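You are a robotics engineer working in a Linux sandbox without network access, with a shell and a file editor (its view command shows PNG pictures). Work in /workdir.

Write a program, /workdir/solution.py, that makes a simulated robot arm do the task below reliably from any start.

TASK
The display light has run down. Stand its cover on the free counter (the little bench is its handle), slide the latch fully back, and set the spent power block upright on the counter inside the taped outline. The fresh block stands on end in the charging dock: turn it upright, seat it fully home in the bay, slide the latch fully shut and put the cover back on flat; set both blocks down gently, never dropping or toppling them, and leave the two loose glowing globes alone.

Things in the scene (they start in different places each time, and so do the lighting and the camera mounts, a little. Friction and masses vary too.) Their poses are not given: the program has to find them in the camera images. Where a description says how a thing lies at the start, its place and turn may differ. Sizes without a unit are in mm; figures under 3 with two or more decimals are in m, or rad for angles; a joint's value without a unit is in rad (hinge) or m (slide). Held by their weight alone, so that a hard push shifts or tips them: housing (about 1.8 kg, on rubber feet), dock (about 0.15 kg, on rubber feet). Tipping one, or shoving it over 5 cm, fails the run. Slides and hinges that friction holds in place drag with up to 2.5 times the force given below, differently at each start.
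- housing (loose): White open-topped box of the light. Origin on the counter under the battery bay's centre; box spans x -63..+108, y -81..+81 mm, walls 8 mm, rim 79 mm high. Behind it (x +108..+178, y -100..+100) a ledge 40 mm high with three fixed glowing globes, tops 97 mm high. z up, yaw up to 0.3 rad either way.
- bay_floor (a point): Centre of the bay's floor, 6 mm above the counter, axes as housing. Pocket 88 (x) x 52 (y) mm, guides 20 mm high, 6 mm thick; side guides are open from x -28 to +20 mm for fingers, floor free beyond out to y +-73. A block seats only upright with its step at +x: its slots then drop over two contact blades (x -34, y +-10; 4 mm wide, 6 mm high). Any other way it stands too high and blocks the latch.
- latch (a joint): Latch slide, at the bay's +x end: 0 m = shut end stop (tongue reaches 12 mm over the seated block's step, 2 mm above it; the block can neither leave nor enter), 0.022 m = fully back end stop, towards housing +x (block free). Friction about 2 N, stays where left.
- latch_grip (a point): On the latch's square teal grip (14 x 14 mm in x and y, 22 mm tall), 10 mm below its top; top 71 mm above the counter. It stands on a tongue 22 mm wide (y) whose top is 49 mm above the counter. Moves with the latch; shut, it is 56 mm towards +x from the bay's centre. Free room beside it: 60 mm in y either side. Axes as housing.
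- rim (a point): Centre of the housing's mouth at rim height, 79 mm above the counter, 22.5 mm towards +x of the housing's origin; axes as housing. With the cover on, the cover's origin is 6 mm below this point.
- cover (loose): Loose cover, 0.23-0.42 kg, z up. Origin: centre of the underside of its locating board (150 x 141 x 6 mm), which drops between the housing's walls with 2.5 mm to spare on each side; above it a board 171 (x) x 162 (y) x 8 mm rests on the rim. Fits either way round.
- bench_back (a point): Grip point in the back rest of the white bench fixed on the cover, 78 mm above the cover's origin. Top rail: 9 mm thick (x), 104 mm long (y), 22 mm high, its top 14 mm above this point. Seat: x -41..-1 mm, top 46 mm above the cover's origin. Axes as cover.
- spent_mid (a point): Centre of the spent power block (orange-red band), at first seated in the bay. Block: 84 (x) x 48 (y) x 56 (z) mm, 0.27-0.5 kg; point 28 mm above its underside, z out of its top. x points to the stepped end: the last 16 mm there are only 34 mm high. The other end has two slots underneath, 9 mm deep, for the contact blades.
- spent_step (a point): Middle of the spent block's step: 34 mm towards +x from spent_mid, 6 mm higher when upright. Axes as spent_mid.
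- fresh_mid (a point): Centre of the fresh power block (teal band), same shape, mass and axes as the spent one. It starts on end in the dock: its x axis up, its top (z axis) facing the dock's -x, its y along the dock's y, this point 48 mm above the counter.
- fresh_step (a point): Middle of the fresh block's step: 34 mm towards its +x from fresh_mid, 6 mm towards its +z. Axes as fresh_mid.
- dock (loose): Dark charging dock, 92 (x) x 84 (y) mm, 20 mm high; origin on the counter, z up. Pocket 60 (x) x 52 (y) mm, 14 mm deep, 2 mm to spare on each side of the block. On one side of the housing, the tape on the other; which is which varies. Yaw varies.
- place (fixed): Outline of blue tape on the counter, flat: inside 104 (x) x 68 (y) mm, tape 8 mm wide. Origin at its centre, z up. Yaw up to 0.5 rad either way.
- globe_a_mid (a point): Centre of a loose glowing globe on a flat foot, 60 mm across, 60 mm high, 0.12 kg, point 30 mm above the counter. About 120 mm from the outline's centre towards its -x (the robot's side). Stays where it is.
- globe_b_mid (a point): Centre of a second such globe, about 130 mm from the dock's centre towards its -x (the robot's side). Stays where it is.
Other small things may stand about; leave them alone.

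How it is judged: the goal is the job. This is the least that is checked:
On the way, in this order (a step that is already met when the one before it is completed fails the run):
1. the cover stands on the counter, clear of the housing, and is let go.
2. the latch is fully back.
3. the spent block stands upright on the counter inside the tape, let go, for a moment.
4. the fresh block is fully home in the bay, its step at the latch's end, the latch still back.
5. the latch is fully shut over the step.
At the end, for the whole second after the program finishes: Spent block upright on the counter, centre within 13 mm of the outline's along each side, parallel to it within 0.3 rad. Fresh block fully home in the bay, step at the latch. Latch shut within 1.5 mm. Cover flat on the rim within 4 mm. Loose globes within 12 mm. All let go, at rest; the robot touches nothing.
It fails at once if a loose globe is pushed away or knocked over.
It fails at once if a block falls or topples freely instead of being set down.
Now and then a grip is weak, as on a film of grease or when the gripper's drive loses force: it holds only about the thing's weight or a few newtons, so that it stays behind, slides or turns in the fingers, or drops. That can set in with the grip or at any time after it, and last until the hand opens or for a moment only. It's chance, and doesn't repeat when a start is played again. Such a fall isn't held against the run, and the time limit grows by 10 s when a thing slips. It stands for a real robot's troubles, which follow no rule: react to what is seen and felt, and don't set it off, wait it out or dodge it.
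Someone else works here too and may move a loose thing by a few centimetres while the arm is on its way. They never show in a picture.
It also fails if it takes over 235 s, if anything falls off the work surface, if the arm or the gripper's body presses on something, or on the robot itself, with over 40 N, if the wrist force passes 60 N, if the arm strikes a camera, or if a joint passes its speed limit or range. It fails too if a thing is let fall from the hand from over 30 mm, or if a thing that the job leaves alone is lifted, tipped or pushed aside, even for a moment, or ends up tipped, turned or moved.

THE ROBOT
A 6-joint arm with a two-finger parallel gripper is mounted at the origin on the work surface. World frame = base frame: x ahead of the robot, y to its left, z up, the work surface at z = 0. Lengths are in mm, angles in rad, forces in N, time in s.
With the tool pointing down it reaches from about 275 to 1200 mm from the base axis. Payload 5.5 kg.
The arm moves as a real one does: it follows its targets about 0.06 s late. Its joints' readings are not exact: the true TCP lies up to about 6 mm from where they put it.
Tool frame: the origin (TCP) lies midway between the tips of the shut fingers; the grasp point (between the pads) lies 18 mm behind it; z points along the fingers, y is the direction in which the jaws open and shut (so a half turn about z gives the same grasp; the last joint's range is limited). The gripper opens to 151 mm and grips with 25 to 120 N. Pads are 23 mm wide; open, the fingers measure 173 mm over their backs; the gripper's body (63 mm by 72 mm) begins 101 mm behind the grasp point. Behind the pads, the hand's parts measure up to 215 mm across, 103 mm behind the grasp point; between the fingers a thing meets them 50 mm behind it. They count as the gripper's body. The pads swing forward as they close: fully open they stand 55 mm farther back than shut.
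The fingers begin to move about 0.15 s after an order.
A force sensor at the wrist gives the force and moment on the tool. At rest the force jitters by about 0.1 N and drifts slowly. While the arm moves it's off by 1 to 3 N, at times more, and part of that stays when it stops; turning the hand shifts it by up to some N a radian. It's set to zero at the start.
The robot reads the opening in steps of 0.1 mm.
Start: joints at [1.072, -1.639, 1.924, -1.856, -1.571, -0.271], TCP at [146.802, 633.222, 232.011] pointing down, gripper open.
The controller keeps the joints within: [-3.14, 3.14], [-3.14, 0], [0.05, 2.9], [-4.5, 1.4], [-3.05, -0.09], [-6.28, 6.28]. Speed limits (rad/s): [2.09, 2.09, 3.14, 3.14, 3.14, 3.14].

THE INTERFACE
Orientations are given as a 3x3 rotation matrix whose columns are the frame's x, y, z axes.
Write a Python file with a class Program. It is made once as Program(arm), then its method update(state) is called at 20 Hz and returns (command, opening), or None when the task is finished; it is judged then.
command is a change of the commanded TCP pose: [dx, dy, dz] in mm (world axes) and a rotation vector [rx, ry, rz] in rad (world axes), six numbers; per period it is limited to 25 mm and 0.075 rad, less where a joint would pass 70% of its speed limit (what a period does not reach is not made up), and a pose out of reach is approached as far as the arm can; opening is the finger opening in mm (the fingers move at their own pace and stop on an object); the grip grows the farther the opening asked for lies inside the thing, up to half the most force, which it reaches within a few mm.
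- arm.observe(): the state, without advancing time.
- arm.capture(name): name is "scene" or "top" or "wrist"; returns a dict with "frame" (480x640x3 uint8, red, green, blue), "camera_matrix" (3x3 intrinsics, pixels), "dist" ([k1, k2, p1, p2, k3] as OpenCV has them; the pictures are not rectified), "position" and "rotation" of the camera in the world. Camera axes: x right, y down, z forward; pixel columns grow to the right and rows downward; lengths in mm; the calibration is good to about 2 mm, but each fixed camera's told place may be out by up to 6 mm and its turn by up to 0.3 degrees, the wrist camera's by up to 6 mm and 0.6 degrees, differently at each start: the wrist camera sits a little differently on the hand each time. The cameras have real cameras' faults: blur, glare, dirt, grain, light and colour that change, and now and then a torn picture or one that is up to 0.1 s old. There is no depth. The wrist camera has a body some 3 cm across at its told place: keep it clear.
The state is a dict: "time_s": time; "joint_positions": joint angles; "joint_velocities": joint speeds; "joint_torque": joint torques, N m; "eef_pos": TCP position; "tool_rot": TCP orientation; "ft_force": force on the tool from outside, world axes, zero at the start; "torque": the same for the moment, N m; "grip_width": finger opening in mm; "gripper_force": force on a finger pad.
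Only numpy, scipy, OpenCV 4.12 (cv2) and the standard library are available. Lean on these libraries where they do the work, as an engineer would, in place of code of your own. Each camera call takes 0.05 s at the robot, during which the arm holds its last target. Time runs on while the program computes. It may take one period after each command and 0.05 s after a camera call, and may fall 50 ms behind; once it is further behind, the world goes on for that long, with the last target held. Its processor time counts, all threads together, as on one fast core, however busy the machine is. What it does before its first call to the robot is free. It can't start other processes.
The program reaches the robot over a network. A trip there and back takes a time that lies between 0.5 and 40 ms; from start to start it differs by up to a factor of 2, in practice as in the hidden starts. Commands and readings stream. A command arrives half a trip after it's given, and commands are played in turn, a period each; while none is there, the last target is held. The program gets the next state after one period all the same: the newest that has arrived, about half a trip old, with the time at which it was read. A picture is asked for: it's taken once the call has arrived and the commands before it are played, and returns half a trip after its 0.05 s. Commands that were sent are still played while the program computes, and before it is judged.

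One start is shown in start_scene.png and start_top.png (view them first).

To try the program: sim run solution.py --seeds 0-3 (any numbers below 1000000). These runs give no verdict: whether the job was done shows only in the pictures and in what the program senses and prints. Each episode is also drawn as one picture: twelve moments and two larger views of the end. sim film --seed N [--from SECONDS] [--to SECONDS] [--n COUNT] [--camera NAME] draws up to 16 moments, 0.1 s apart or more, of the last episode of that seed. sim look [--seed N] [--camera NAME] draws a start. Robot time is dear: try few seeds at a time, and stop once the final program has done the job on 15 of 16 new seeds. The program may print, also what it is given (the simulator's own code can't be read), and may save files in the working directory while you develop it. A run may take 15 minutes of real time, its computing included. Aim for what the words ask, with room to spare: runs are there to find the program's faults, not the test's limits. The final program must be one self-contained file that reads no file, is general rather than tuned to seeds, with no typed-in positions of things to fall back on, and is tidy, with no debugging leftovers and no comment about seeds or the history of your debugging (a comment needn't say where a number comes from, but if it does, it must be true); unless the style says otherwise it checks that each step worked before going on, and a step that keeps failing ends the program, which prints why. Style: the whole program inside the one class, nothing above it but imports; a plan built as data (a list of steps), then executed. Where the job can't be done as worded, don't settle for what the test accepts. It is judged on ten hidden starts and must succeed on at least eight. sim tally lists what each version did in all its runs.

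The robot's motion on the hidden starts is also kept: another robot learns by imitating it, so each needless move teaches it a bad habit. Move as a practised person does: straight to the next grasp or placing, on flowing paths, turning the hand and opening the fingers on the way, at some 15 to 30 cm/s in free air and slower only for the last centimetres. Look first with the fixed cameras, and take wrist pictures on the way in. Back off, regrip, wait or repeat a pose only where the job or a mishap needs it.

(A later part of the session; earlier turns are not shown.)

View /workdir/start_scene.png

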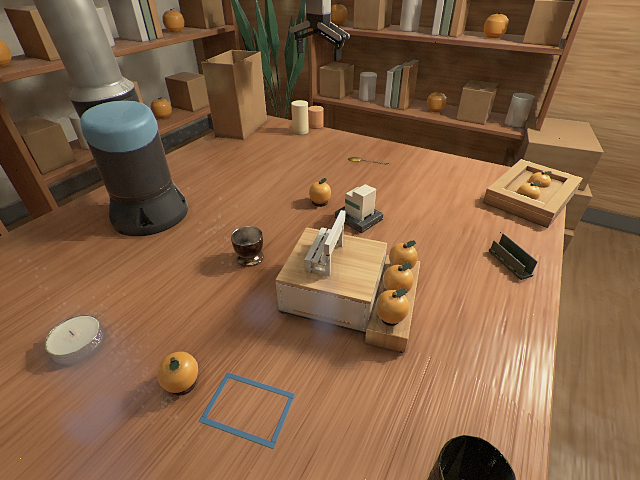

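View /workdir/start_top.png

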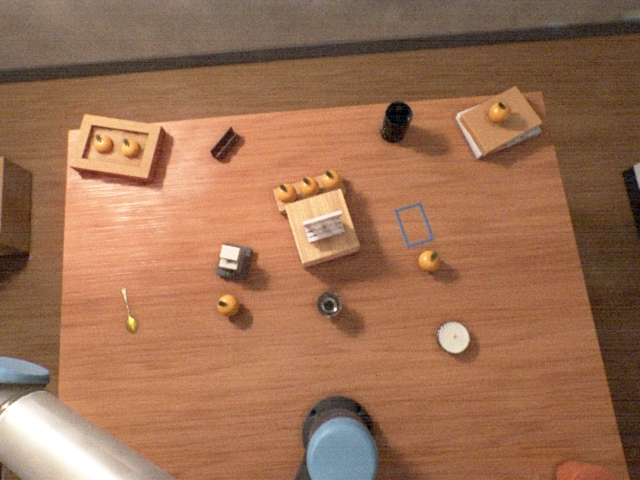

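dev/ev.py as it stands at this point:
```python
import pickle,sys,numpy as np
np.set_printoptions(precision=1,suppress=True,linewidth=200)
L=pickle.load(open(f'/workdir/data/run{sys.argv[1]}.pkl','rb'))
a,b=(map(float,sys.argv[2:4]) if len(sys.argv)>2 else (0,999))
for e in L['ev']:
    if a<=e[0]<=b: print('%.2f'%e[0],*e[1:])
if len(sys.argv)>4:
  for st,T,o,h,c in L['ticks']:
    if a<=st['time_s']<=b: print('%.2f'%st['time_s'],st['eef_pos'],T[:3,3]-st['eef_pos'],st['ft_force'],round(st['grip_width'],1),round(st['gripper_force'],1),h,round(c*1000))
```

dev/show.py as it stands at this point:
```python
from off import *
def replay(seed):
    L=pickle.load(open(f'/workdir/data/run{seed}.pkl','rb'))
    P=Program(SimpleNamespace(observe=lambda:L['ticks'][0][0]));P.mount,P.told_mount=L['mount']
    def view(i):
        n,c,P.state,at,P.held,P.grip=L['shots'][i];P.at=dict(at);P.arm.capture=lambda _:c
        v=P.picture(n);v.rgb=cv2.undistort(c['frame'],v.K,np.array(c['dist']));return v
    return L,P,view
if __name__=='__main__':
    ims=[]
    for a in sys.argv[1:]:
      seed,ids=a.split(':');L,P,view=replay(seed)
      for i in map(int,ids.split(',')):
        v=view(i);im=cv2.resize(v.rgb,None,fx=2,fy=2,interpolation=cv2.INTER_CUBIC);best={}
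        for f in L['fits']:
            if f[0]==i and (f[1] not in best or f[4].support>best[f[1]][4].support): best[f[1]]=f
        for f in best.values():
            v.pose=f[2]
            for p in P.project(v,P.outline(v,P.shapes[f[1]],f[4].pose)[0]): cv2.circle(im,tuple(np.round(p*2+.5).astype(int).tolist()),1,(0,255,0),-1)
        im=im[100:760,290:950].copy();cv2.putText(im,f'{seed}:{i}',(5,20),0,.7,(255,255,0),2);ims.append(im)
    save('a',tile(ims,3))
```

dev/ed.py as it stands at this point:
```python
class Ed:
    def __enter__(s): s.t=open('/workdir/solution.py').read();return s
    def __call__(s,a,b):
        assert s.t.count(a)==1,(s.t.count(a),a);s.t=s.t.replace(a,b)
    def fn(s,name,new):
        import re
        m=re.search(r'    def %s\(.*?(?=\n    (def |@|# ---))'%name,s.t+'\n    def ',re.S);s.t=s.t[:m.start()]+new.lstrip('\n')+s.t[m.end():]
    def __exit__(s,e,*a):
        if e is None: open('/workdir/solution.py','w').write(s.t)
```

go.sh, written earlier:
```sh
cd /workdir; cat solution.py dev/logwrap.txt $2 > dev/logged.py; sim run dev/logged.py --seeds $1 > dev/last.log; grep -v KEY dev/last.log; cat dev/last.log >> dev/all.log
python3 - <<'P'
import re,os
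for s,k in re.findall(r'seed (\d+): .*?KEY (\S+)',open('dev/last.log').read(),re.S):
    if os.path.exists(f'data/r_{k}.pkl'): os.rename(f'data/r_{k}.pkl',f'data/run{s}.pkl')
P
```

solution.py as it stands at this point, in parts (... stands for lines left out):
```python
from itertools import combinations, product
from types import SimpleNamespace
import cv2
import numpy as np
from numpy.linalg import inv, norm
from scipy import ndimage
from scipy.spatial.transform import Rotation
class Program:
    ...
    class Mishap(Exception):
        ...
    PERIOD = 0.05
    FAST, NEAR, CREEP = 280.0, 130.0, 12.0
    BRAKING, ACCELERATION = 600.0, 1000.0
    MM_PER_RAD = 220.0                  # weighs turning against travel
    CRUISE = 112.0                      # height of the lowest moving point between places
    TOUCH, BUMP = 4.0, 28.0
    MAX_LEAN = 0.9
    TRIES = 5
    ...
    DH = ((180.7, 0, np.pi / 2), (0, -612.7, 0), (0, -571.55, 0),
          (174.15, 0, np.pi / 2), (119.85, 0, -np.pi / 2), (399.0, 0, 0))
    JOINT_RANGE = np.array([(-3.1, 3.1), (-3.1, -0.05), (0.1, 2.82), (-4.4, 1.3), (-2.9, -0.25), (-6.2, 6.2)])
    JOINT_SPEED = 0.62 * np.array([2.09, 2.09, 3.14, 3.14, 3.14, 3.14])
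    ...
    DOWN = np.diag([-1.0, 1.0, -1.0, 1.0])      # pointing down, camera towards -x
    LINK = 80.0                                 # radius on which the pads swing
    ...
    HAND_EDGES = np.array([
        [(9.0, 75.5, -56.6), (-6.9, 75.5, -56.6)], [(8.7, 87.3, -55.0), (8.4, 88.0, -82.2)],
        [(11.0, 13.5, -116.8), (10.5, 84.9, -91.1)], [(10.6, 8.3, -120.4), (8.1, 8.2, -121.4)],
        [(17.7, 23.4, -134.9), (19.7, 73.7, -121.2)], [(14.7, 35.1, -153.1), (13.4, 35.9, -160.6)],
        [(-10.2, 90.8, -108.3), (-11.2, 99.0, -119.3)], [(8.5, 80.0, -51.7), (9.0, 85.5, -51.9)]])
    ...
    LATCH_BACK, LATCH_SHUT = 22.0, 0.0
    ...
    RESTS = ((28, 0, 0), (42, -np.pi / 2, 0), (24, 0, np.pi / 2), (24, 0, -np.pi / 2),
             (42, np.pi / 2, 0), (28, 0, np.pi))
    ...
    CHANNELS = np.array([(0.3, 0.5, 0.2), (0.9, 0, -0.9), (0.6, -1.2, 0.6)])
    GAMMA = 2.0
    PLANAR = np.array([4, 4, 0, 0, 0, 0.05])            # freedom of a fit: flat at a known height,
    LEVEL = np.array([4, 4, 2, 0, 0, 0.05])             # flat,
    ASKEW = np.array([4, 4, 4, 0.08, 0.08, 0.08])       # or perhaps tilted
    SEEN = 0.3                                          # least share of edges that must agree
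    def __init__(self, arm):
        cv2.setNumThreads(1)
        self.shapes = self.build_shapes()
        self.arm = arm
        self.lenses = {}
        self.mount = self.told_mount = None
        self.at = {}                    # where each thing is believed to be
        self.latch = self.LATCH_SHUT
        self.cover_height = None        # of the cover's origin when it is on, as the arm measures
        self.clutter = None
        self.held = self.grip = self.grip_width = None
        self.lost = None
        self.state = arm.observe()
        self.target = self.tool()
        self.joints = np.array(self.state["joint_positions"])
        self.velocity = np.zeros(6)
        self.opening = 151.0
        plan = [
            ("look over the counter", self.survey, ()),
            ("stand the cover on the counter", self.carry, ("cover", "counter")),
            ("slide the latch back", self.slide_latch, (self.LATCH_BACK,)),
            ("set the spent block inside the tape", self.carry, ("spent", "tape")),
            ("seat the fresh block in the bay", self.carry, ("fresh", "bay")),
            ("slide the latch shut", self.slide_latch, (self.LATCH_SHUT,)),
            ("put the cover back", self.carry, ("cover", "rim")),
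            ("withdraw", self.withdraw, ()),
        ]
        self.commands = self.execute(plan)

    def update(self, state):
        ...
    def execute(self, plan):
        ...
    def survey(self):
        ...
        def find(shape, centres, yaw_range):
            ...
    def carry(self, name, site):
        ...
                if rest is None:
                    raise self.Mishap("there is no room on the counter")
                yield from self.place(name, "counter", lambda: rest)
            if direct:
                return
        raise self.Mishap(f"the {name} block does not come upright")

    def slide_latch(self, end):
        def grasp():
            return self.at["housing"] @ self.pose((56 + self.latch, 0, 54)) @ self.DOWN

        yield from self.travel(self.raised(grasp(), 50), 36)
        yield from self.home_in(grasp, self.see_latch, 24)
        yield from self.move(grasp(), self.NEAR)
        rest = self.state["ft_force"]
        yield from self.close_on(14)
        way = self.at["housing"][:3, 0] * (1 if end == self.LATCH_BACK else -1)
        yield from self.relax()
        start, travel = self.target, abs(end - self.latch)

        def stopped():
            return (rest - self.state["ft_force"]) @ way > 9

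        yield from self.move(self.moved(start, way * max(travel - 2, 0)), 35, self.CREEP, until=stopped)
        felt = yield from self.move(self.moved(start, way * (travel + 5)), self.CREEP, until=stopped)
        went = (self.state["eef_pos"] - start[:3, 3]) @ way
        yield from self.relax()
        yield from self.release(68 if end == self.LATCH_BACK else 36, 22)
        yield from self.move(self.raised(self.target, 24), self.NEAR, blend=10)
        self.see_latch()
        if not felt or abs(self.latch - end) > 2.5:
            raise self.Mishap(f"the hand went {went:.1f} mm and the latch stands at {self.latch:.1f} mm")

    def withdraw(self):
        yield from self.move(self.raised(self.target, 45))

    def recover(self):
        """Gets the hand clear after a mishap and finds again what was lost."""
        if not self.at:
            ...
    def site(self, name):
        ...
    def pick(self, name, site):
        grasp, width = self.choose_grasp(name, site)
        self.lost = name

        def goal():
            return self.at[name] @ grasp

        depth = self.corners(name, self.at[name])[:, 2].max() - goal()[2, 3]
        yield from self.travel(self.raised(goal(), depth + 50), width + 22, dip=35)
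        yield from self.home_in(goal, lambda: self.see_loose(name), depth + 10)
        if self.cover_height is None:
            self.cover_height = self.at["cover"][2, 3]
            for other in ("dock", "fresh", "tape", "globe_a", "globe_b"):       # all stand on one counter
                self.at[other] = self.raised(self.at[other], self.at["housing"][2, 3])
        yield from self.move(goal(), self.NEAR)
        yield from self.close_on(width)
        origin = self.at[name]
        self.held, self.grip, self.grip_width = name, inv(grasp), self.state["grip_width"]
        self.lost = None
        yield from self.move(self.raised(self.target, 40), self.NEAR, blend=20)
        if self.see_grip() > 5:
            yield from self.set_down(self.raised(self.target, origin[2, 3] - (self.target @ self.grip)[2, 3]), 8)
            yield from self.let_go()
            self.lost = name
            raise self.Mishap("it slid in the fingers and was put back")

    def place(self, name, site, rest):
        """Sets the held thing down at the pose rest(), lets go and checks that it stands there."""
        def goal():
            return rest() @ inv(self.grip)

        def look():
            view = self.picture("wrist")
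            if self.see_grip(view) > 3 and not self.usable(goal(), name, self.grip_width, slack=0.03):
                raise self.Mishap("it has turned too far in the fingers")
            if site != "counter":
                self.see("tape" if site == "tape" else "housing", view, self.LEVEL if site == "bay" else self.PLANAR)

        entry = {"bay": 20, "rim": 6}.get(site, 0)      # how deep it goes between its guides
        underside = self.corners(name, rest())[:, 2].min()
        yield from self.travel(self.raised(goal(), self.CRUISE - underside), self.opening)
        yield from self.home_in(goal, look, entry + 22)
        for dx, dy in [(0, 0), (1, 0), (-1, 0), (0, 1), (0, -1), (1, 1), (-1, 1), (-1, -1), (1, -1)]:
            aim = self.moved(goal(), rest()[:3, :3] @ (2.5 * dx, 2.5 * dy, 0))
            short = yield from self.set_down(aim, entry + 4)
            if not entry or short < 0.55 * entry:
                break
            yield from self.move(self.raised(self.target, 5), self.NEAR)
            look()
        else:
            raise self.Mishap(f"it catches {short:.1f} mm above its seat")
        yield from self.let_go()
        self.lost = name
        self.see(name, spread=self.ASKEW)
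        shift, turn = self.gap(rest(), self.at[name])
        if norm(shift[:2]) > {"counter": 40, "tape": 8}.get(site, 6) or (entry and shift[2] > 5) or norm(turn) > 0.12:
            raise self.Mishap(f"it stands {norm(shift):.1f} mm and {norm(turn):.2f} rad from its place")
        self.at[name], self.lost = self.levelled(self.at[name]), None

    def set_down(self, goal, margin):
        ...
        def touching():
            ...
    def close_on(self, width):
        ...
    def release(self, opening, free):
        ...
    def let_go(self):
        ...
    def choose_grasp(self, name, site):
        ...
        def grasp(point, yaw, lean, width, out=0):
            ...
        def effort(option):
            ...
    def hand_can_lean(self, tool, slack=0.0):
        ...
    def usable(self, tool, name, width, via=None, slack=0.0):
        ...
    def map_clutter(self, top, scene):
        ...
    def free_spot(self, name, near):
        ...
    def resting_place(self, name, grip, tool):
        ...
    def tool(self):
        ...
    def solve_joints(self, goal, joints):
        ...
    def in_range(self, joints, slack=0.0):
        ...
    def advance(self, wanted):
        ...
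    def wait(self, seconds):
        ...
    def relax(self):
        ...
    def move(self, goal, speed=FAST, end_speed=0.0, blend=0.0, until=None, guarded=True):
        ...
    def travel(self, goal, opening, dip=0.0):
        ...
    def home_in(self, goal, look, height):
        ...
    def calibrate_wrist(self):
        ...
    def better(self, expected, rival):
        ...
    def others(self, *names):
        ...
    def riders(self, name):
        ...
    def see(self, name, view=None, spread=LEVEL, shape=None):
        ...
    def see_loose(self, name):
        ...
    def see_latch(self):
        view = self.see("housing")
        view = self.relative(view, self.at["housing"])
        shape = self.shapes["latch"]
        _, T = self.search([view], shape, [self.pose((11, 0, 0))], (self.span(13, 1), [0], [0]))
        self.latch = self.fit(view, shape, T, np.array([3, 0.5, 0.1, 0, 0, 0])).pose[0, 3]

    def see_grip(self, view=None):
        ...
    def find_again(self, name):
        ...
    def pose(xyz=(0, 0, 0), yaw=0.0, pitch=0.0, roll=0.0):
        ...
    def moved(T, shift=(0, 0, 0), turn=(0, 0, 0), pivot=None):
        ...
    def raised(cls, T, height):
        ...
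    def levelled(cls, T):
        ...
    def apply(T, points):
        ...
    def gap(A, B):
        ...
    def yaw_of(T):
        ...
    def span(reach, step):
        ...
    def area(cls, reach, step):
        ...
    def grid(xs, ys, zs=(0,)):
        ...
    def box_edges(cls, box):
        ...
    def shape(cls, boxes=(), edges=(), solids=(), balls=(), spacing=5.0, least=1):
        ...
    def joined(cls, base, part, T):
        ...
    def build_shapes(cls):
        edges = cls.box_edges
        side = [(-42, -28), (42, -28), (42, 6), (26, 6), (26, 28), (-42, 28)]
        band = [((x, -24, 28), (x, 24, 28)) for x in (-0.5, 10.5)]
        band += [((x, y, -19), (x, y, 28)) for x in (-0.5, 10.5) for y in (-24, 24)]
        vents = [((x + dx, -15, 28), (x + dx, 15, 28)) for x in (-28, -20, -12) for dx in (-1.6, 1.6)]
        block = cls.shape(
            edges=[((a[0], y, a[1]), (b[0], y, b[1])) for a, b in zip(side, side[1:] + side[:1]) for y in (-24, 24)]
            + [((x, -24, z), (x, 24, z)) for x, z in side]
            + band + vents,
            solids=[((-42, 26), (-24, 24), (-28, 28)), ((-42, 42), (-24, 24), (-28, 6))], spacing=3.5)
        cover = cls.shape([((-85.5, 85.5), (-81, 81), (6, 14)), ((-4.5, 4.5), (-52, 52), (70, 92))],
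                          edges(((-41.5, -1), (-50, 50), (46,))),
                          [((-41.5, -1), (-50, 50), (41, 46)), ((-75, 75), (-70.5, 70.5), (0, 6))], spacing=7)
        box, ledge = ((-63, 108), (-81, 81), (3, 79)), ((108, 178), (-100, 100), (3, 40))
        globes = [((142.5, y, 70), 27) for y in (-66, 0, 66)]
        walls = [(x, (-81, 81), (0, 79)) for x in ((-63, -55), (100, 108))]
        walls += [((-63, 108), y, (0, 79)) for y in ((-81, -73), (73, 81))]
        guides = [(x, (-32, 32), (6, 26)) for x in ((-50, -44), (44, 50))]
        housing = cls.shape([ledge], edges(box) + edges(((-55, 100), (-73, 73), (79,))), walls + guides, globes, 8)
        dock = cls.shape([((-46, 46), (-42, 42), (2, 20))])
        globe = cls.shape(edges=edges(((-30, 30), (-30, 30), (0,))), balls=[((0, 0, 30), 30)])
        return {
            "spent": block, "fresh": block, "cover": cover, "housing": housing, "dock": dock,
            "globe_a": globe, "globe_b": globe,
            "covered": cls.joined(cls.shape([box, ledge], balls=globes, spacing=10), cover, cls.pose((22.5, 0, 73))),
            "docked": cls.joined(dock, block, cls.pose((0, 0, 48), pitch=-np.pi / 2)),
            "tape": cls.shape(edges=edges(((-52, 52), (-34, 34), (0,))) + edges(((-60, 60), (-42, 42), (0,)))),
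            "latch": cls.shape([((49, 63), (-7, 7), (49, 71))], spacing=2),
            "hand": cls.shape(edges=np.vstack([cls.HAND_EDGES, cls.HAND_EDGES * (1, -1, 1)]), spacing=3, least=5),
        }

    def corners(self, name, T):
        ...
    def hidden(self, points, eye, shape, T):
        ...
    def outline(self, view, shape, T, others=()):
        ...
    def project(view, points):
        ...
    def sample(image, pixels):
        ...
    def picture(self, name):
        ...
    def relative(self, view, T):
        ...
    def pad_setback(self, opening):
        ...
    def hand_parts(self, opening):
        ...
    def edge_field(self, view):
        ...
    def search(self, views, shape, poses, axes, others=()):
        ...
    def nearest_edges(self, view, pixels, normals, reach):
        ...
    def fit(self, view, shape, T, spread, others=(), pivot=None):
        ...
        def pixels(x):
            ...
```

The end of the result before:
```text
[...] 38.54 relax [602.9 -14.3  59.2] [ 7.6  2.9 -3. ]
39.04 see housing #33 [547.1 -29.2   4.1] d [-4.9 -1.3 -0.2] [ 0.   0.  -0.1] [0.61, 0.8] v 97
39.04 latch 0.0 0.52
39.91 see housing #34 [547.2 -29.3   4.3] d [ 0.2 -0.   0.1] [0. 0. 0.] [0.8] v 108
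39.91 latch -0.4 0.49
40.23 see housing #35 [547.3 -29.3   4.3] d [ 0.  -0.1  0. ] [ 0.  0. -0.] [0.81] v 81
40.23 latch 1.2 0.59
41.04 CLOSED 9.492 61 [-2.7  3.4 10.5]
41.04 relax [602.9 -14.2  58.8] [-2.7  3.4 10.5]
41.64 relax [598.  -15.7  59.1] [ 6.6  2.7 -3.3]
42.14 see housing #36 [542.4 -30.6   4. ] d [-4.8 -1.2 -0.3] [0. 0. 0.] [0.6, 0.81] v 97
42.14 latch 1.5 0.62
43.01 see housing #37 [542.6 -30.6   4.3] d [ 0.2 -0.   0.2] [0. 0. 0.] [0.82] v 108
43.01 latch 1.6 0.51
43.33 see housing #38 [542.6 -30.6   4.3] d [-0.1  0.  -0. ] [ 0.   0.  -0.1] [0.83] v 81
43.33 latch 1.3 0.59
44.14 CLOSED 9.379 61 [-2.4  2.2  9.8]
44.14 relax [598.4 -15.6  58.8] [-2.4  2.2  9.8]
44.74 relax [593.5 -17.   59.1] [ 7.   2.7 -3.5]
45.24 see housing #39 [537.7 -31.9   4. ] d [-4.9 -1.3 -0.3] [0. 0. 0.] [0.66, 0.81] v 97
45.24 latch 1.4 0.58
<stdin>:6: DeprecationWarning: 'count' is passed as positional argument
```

```bash
cd /workdir/dev; python3 ev.py 901 34.1 35.3 t; python3 ev.py 1 12.3 13.5 t;python3 ev.py 1 31 32.4 t; python3 - <<'E'
from show import *
L,P,view=replay(1);ims=[]
for i in (11,12,25,26,28,33):
    v=view(i);f=[f for f in L['fits'] if f[0]==i and f[1]=='latch'][0];v.pose=f[2];T=P.pose((22*round(f[4].pose[0,3]/22),0,0))
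    ims.append(draw(P,v,[(P.shapes['latch'],T)],8,(500,600)))
save('b',tile(ims,3))
E
python3 show.py 1:19,20,21,22,23,24
```

View /workdir/pics/b.png

View /workdir/pics/a.png

```text
34.24 CLOSED 46.669 60 [-3.2  0.4  7.9]
34.44 grip spent #30 [-6.9 -0.   7.9] [ -0.  106.5   0. ] [0.27, 0.75]
34.91 relax [560.1 -24.3  45.8] [-0.1  1.2  4.1]
34.96 SET 7.7 [0.1 1.  3.7]
34.14 [560.3 -24.4  30.5] [-0.3  0.2 -0.3] [-3.7  0.6  8.4] 46.7 60.5 None 0
34.19 [560.2 -24.4  30.5] [-0.3  0.2 -0.3] [-3.   0.5  7.8] 46.7 60.5 None 0
34.24 [560.2 -24.4  30.5] [-0.2  0.2  2.2] [-3.2  0.4  7.9] 46.7 60.5 spent 0
34.29 [560.2 -24.4  30.6] [-0.2  0.2  7. ] [ 1.3 -0.3 -3.7] 46.6 59.8 spent 1
34.34 [559.7 -24.2  32. ] [ 0.3 -0.  12.2] [ 0.5 -2.  -6.1] 46.7 55.2 spent 0
34.39 [559.5 -24.3  35.9] [ 0.5  0.  14.8] [-0.  -1.9 -4.3] 47.1 31.5 spent 0
34.44 [559.5 -24.3  41.8] [ 0.5  0.  12.9] [ 0.7 -0.5 -2.6] 47.1 26.5 spent 23
34.56 [560.3 -24.3  51.2] [-0.3  0.   5. ] [ 0.7  1.7 -2.4] 47.1 20.3 spent 0
34.61 [559.9 -24.2  53.4] [ 0.1 -0.   1.8] [-0.2 -0.1 -0.7] 47.1 19.2 spent 1
34.66 [560.  -24.2  55.4] [-0.   0.  -3.8] [-0.1  1.5  0.2] 46.6 27.0 spent 1
34.71 [560.2 -24.3  55.4] [-0.2  0.  -7.3] [-1.5  2.3  5. ] 46.6 28.8 spent 0
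34.76 [560.5 -24.2  53.1] [-0.5  0.  -7. ] [-0.9  2.1  4.2] 46.6 31.1 spent 2
34.81 [560.4 -24.2  49.7] [-0.4 -0.  -4.2] [-0.2  2.   2.9] 46.6 34.4 spent 0
34.86 [560.2 -24.2  47.1] [-0.2  0.  -2.2] [0.3 0.5 2.7] 46.6 37.0 spent 0
34.91 [560.1 -24.3  45.8] [0. 0. 0.] [-0.1  1.2  4.1] 46.6 38.4 spent 0
34.96 [560.2 -24.3  45.3] [-0.1  0.   0.5] [0.1 1.  3.7] 46.6 39.0 None 0
35.01 [560.  -24.2  45.5] [ 0.1 -0.   0.4] [ 0.3 -0.2 -1.5] 46.8 30.9 None 0
35.06 [560.  -24.2  45.7] [ 0.1 -0.   0.2] [ 0.5  0.4 -1.9] 46.9 29.2 None 0
35.11 [560.  -24.2  45.7] [ 0.1 -0.   0.1] [ 0.4  0.5 -1.7] 46.9 28.9 None 0
35.16 [560.  -24.2  45.7] [ 0.1 -0.   0.1] [-0.1  0.6  0.6] 52.0 0.0 None 0
35.21 [560.1 -24.2  45.8] [ 0.  -0.   2.6] [-0.2  0.8  0.4] 59.9 0.0 None 0
35.26 [560.  -24.2  46. ] [ 0.1 -0.   7.4] [ 0.   0.6 -1.2] 67.5 0.0 None 1
12.34 CLOSED 9.492 61 [-2.7  3.   9.8]
12.34 relax [617.9 -10.2  58.9] [-2.7  3.   9.8]
13.34 relax [639.2  -4.3  58.9] [-12.3   0.8  13.3]
12.34 [617.9 -10.2  58.9] [0. 0. 0.] [-2.7  3.   9.8] 9.5 60.8 None 0
12.39 [618.  -10.2  58.9] [ 1.7  0.5 -0. ] [-2.7  2.7  8.9] 9.4 60.8 None 0
12.44 [618.1 -10.1  59. ] [ 3.2  0.8 -0.1] [-4.6  1.1  5.6] 9.4 60.9 None 0
12.49 [619.1  -9.8  59. ] [ 3.9  1.  -0.1] [-4.6  1.5  6. ] 9.4 60.9 None 0
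12.54 [620.7  -9.4  59. ] [ 4.   1.  -0.1] [-4.4  1.8  6.1] 9.4 60.9 None 0
12.59 [622.4  -8.9  59. ] [ 4.   1.  -0.1] [-3.7  2.8  6.2] 9.4 61.0 None 0
12.64 [624.1  -8.5  59. ] [ 4.   1.  -0.1] [-4.2  2.2  6.7] 9.4 61.0 None 0
12.69 [625.8  -8.   59. ] [ 3.9  1.  -0.2] [-4.5  2.3  7.1] 9.4 61.0 None 0
12.74 [627.5  -7.5  59. ] [ 3.9  1.  -0.1] [-4.6  1.7  7.3] 9.4 61.1 None 0
12.79 [629.2  -7.1  59. ] [ 3.9  1.  -0.2] [-4.6  2.1  6.9] 9.4 61.1 None 0
12.84 [630.9  -6.6  59. ] [ 3.9  1.  -0.2] [-3.7  2.6  6.9] 9.4 61.1 None 0
12.89 [632.6  -6.1  59. ] [ 3.1  0.8 -0.2] [-3.7  2.3  6.8] 9.4 61.1 None 0
12.94 [634.2  -5.7  59.1] [ 2.   0.5 -0.2] [-3.2  3.1  7.2] 9.4 61.1 None 0
12.99 [635.4  -5.4  59.1] [ 1.5  0.3 -0.2] [-3.3  2.3  7.2] 9.4 61.1 None 0
13.04 [636.1  -5.2  59.1] [ 1.3  0.3 -0.2] [-4.1  2.6  7.6] 9.4 61.1 None 0
13.09 [636.7  -5.   59.1] [ 1.3  0.3 -0.2] [-3.9  3.1  7. ] 9.4 61.1 None 0
13.14 [637.2  -4.8  59.1] [ 1.3  0.3 -0.2] [-4.1  2.8  7.6] 9.4 61.1 None 1
13.19 [637.8  -4.7  59.1] [ 1.3  0.3 -0.2] [-4.4  2.6  7.2] 9.4 61.1 None 0
13.24 [638.4  -4.5  59.1] [ 1.3  0.3 -0.2] [-3.9  2.6  7.4] 9.4 61.1 None 0
13.29 [639.   -4.4  59.1] [ 1.3  0.3 -0.2] [-6.8  2.2  7.6] 9.4 61.1 None 1
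13.34 [639.2  -4.3  58.9] [0. 0. 0.] [-12.3   0.8  13.3] 9.4 61.9 None 0
13.39 [639.3  -4.3  58.9] [-0.1 -0.   0.1] [-14.6   0.4  16.4] 9.4 62.4 None 0
13.44 [639.   -4.4  59. ] [ 0.1  0.1 -0.1] [-8.3  0.7 10. ] 9.4 61.6 None 0
13.49 [639.   -4.4  59.1] [ 0.2  0.1 -0.1] [-5.9  0.9  7.6] 9.4 61.2 None 1
31.04 CLOSED 9.492 61 [-5.7  2.  11.8]
31.04 relax [638.8  -4.4  58.7] [-5.7  2.  11.8]
32.34 relax [612.4 -11.7  58.9] [ 6.5  2.7 -3.5]
31.04 [638.8  -4.4  58.7] [0. 0. 0.] [-5.7  2.  11.8] 9.5 60.9 None 0
31.09 [638.8  -4.4  58.7] [-1.7 -0.5 -0. ] [-5.2  2.1 10.9] 9.5 60.8 None 1
31.14 [638.7  -4.5  58.9] [-3.2 -0.8 -0.2] [-1.3  2.6  5. ] 9.4 60.9 None 0
31.19 [637.9  -4.7  59. ] [-4.2 -1.1 -0.3] [ 4.   3.4 -0.8] 9.3 61.1 None 0
31.24 [636.4  -5.1  59. ] [-4.4 -1.1 -0.3] [3.3 2.7 0.7] 9.3 61.2 None 0
31.29 [634.7  -5.6  59. ] [-4.4 -1.1 -0.3] [3.5 2.6 0.5] 9.3 61.2 None 0
31.34 [633.  -6.  59.] [-4.3 -1.1 -0.3] [3.1 2.3 0.3] 9.3 61.2 None 1
31.39 [631.3  -6.5  58.9] [-4.3 -1.1 -0.3] [3.3 2.6 0.5] 9.3 61.2 None 0
31.44 [629.6  -7.   58.9] [-4.3 -1.1 -0.3] [3.3 2.3 0.6] 9.3 61.2 None 0
31.49 [627.9  -7.4  58.9] [-4.3 -1.1 -0.3] [ 3.3  2.1 -0.4] 9.3 61.1 None 0
31.54 [626.2  -7.9  58.9] [-4.3 -1.1 -0.2] [ 3.8  2.2 -0.6] 9.3 61.1 None 0
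31.59 [624.5  -8.4  58.9] [-4.3 -1.1 -0.2] [ 3.6  2.3 -0.8] 9.3 61.1 None 0
31.64 [622.8  -8.8  58.9] [-4.3 -1.1 -0.2] [ 3.9  2.  -0.9] 9.3 61.1 None 0
31.69 [621.1  -9.3  58.9] [-3.2 -0.8 -0.2] [ 3.1  1.6 -1.5] 9.3 61.1 None 1
31.74 [619.5  -9.7  58.9] [-2.1 -0.5 -0.2] [ 2.6  1.  -0.3] 9.3 61.1 None 0
31.79 [618.5 -10.   58.9] [-1.7 -0.4 -0.2] [ 3.1  1.4 -0.7] 9.3 61.1 None 0
31.84 [617.9 -10.2  58.9] [-1.7 -0.4 -0.2] [ 3.3  1.5 -0.7] 9.3 61.1 None 0
31.89 [617.3 -10.3  58.9] [-1.7 -0.4 -0.2] [ 3.5  1.9 -1.2] 9.3 61.1 None 0
31.94 [617.  -10.4  59. ] [-1.9 -0.4 -0.3] [ 7.6  3.2 -5.1] 9.3 61.3 None 0
31.99 [616.4 -10.6  58.9] [-2.  -0.5 -0.3] [ 6.9  2.8 -3.6] 9.3 61.4 None 0
32.04 [615.9 -10.7  58.9] [-2.  -0.5 -0.3] [ 7.3  2.6 -3.6] 9.3 61.3 None 0
32.09 [615.3 -10.9  58.9] [-2.  -0.5 -0.3] [ 6.9  2.9 -3.8] 9.3 61.3 None 0
32.14 [614.7 -11.   58.9] [-2.  -0.5 -0.3] [ 7.2  2.7 -4.1] 9.3 61.3 None 0
32.19 [614.1 -11.2  58.9] [-2.  -0.5 -0.3] [ 6.9  2.6 -3.7] 9.3 61.3 None 0
32.24 [613.6 -11.3  58.9] [-2.  -0.5 -0.3] [ 6.9  2.3 -3.6] 9.3 61.3 None 0
32.29 [613.  -11.5  58.9] [-1.6 -0.4 -0.3] [ 7.1  2.5 -3.5] 9.3 61.3 None 0
32.34 [612.4 -11.7  58.9] [0. 0. 0.] [ 6.5  2.7 -3.5] 9.3 61.3 None 0
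32.39 [612.1 -11.7  58.9] [ 0.3  0.1 -0. ] [ 5.5  2.2 -3.7] 9.3 61.3 None 0
```

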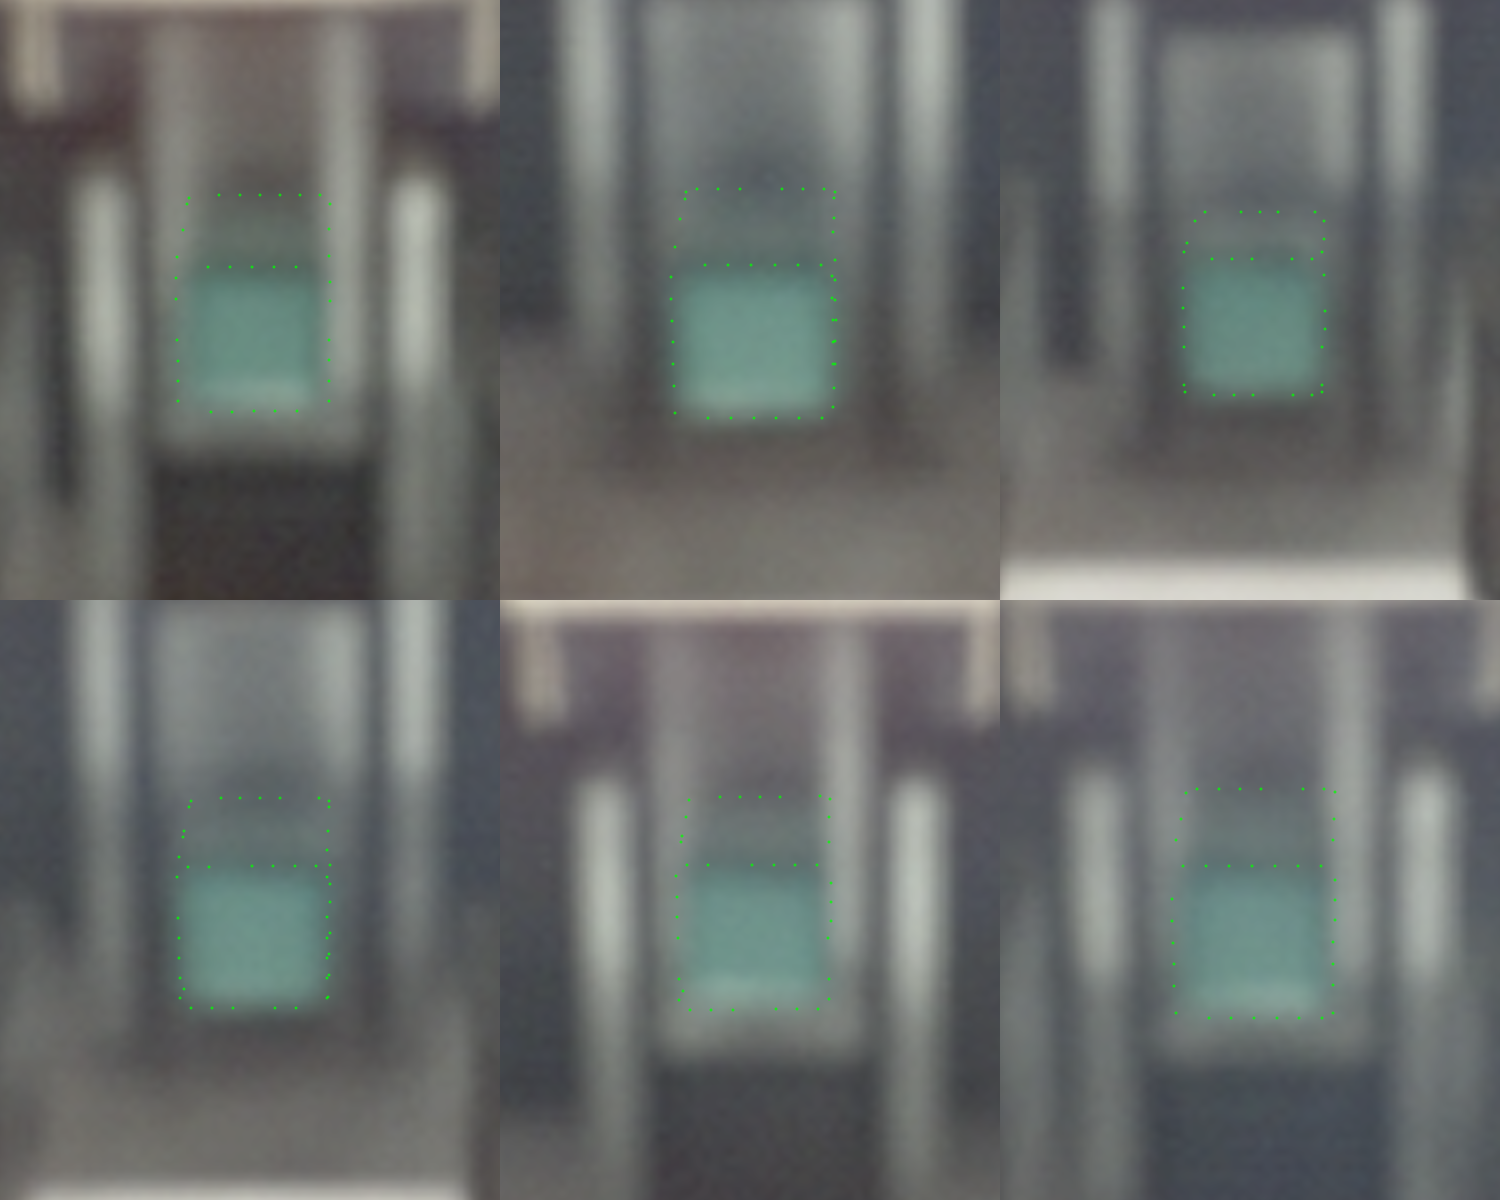

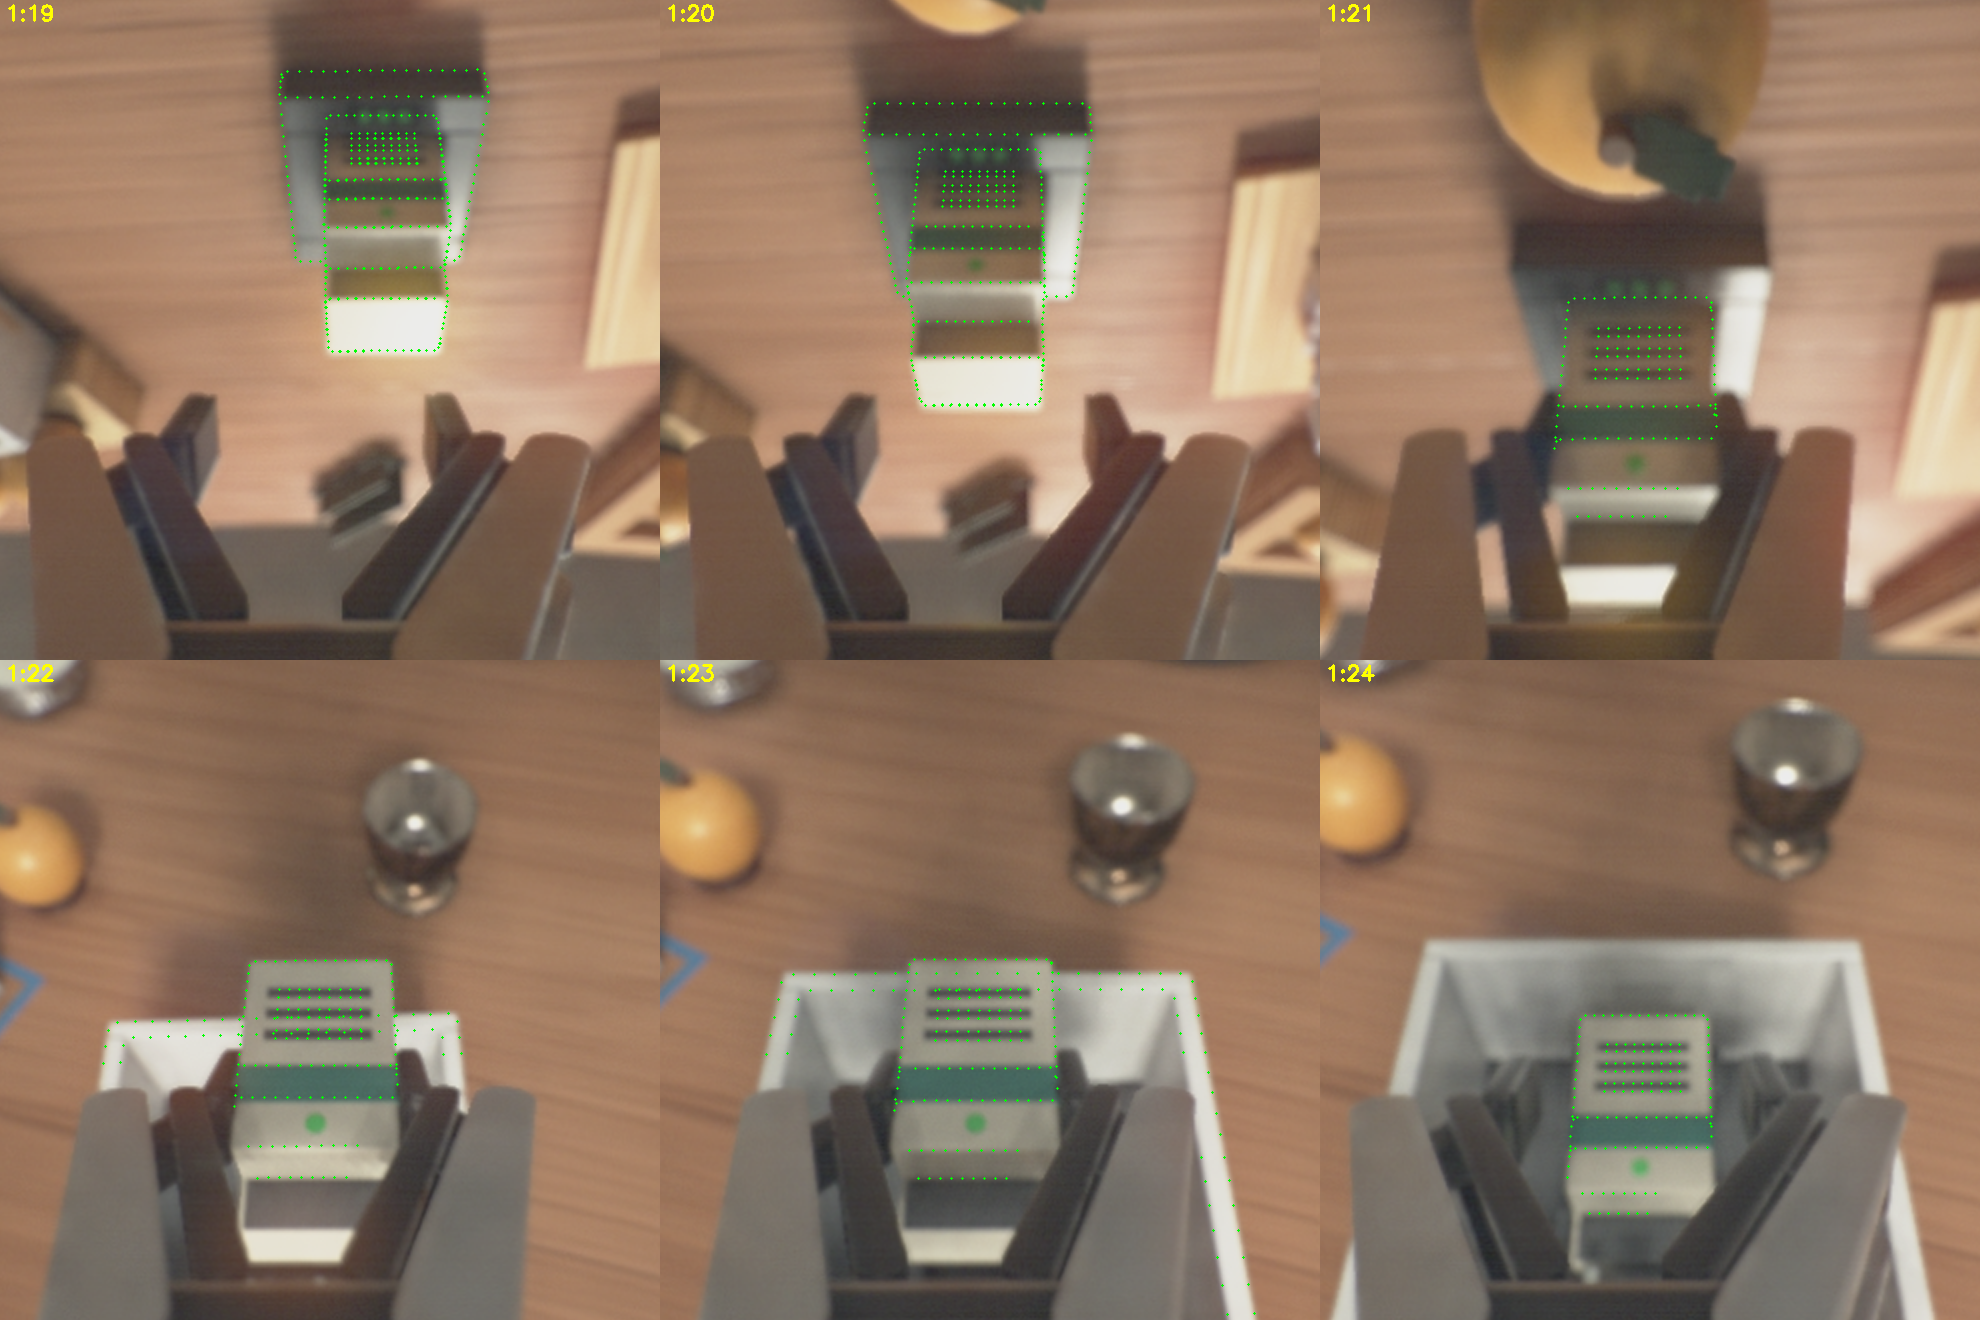

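```bash
cd /workdir/dev; python3 - <<'E'
from ed import Ed
with Ed() as e:
    e.fn('slide_latch','''
    def slide_latch(self, end):
        def grasp():
            return self.at["housing"] @ self.pose((56 + self.latch, 0, 54)) @ self.DOWN

        yield from self.travel(self.raised(grasp(), 50), 36, dip=15)
        yield from self.home_in(grasp, self.see_latch, 24)
        yield from self.move(grasp(), self.NEAR)
        yield from self.close_on(14)
        way = self.at["housing"][:3, 0] * (1 if end == self.LATCH_BACK else -1)
        start, stroke, drag = self.target, abs(end - self.latch), []

        def stopped():
            # The housing gives way under little more than the latch's own drag.
            drag.append(-self.state["ft_force"] @ way)
            due = (self.state["eef_pos"] - start[:3, 3]) @ way > stroke - 1.5
            return drag[-1] > 16 or (due and drag[-1] > np.median(drag) + 3)

        yield from self.move(self.moved(start, way * stroke), 45, self.CREEP, until=stopped)
        yield from self.move(self.moved(start, way * (stroke + 3)), self.CREEP, until=stopped)
        yield from self.relax()
        yield from self.release(70 if end == self.LATCH_BACK else 31, 20)
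        yield from self.move(self.raised(self.target, 26), self.NEAR, blend=14)
        self.see_latch()
        if self.latch != end:
            raise self.Mishap(f"the latch stands at {self.latch:.1f} mm")
''')
    e('''        self.latch = self.fit(view, shape, T, np.array([3, 0.5, 0.1, 0, 0, 0])).pose[0, 3]
''','''        fit = self.fit(view, shape, T, np.array([3, 0.5, 0, 0, 0, 0]))
        if fit.agree > self.SEEN:
            seen = fit.pose[0, 3]
            self.latch = next((end for end in (self.LATCH_SHUT, self.LATCH_BACK) if abs(seen - end) < 2.2), seen)
''')
    e('cls.shape([((49, 63), (-7, 7), (49, 71))], spacing=2)','cls.shape(edges=edges(((49, 63), (-7, 7), (71,))), spacing=2)')
    e('''            yield from self.set_down(self.raised(self.target, origin[2, 3] - (self.target @ self.grip)[2, 3]), 8)
''','''            yield from self.wait(0.25)
            self.see_grip()
            lifted = (self.target @ self.grip)[2, 3] - origin[2, 3]
            if lifted > 3:
                yield from self.set_down(grasped, self.target[2, 3] - grasped[2, 3])
''')
    e("        origin = self.at[name]\n","        origin, grasped = self.at[name], self.target\n")
    e('''        yield from self.move(goal(), self.NEAR)
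        yield from self.close_on(width)''','''        if not self.usable(goal(), name, width, slack=0.09):
            raise self.Mishap("it no longer lies where that grasp is free")
        yield from self.move(goal(), self.NEAR)
        yield from self.close_on(width)''')
    e('''        self.lost = name
        self.see(name, spread=self.ASKEW)''','''        self.lost, put = name, self.at[name]
        self.see(name, spread=self.ASKEW)''')
    e("= self.levelled(self.at[name]), None","= put, None")
E
sh go.sh 0-3
```

```text
seed 0: ran (50.54 s, 0.63 s of it while the program computed)
  peaks (forces smoothed over 0.04 s; joint_speed as a share of its limit): {'wrist_N': 24.76, 'joint_speed': 0.53}
  printed:
    5.9 s, stand the cover on the counter: it slid in the fingers and was put back
    Done after 49.1 s.
seed 1: ran (44.75 s, 0.37 s of it while the program computed)
  peaks (forces smoothed over 0.04 s; joint_speed as a share of its limit): {'wrist_N': 24.08, 'joint_speed': 0.54}
  printed:
    Done after 43.3 s.
seed 2: ran (23.59 s, 0.28 s of it while the program computed)
  peaks (forces smoothed over 0.04 s; joint_speed as a share of its limit): {'wrist_N': 24.79, 'joint_speed': 0.52}
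  printed:
    12.2 s, slide the latch back: the latch stands at -2.3 mm
    14.5 s, slide the latch back: the fingers closed to 0.0 mm, not 14 mm
    17.0 s, slide the latch back: the fingers closed to 0.0 mm, not 14 mm
    19.6 s, slide the latch back: the fingers closed to 0.0 mm, not 14 mm
    22.1 s, slide the latch back: the fingers closed to 0.0 mm, not 14 mm
    Giving up: could not slide the latch back in 5 tries.
seed 3: ran (48.07 s, 0.37 s of it while the program computed)
  peaks (forces smoothed over 0.04 s; joint_speed as a share of its limit): {'wrist_N': 25.0, 'joint_speed': 0.52}
  printed:
    32.4 s, slide the latch shut: the fingers closed to 0.0 mm, not 14 mm
    35.4 s, slide the latch shut: the pictures do not agree on where to go
    Done after 46.6 s.
seed 0 drawn, picture: /workdir/pics/film_26_0.png
seed 1 drawn, picture: /workdir/pics/film_26_1.png
seed 2 drawn, picture: /workdir/pics/film_26_2.png
seed 3 drawn, picture: /workdir/pics/film_26_3.png
4 run
```

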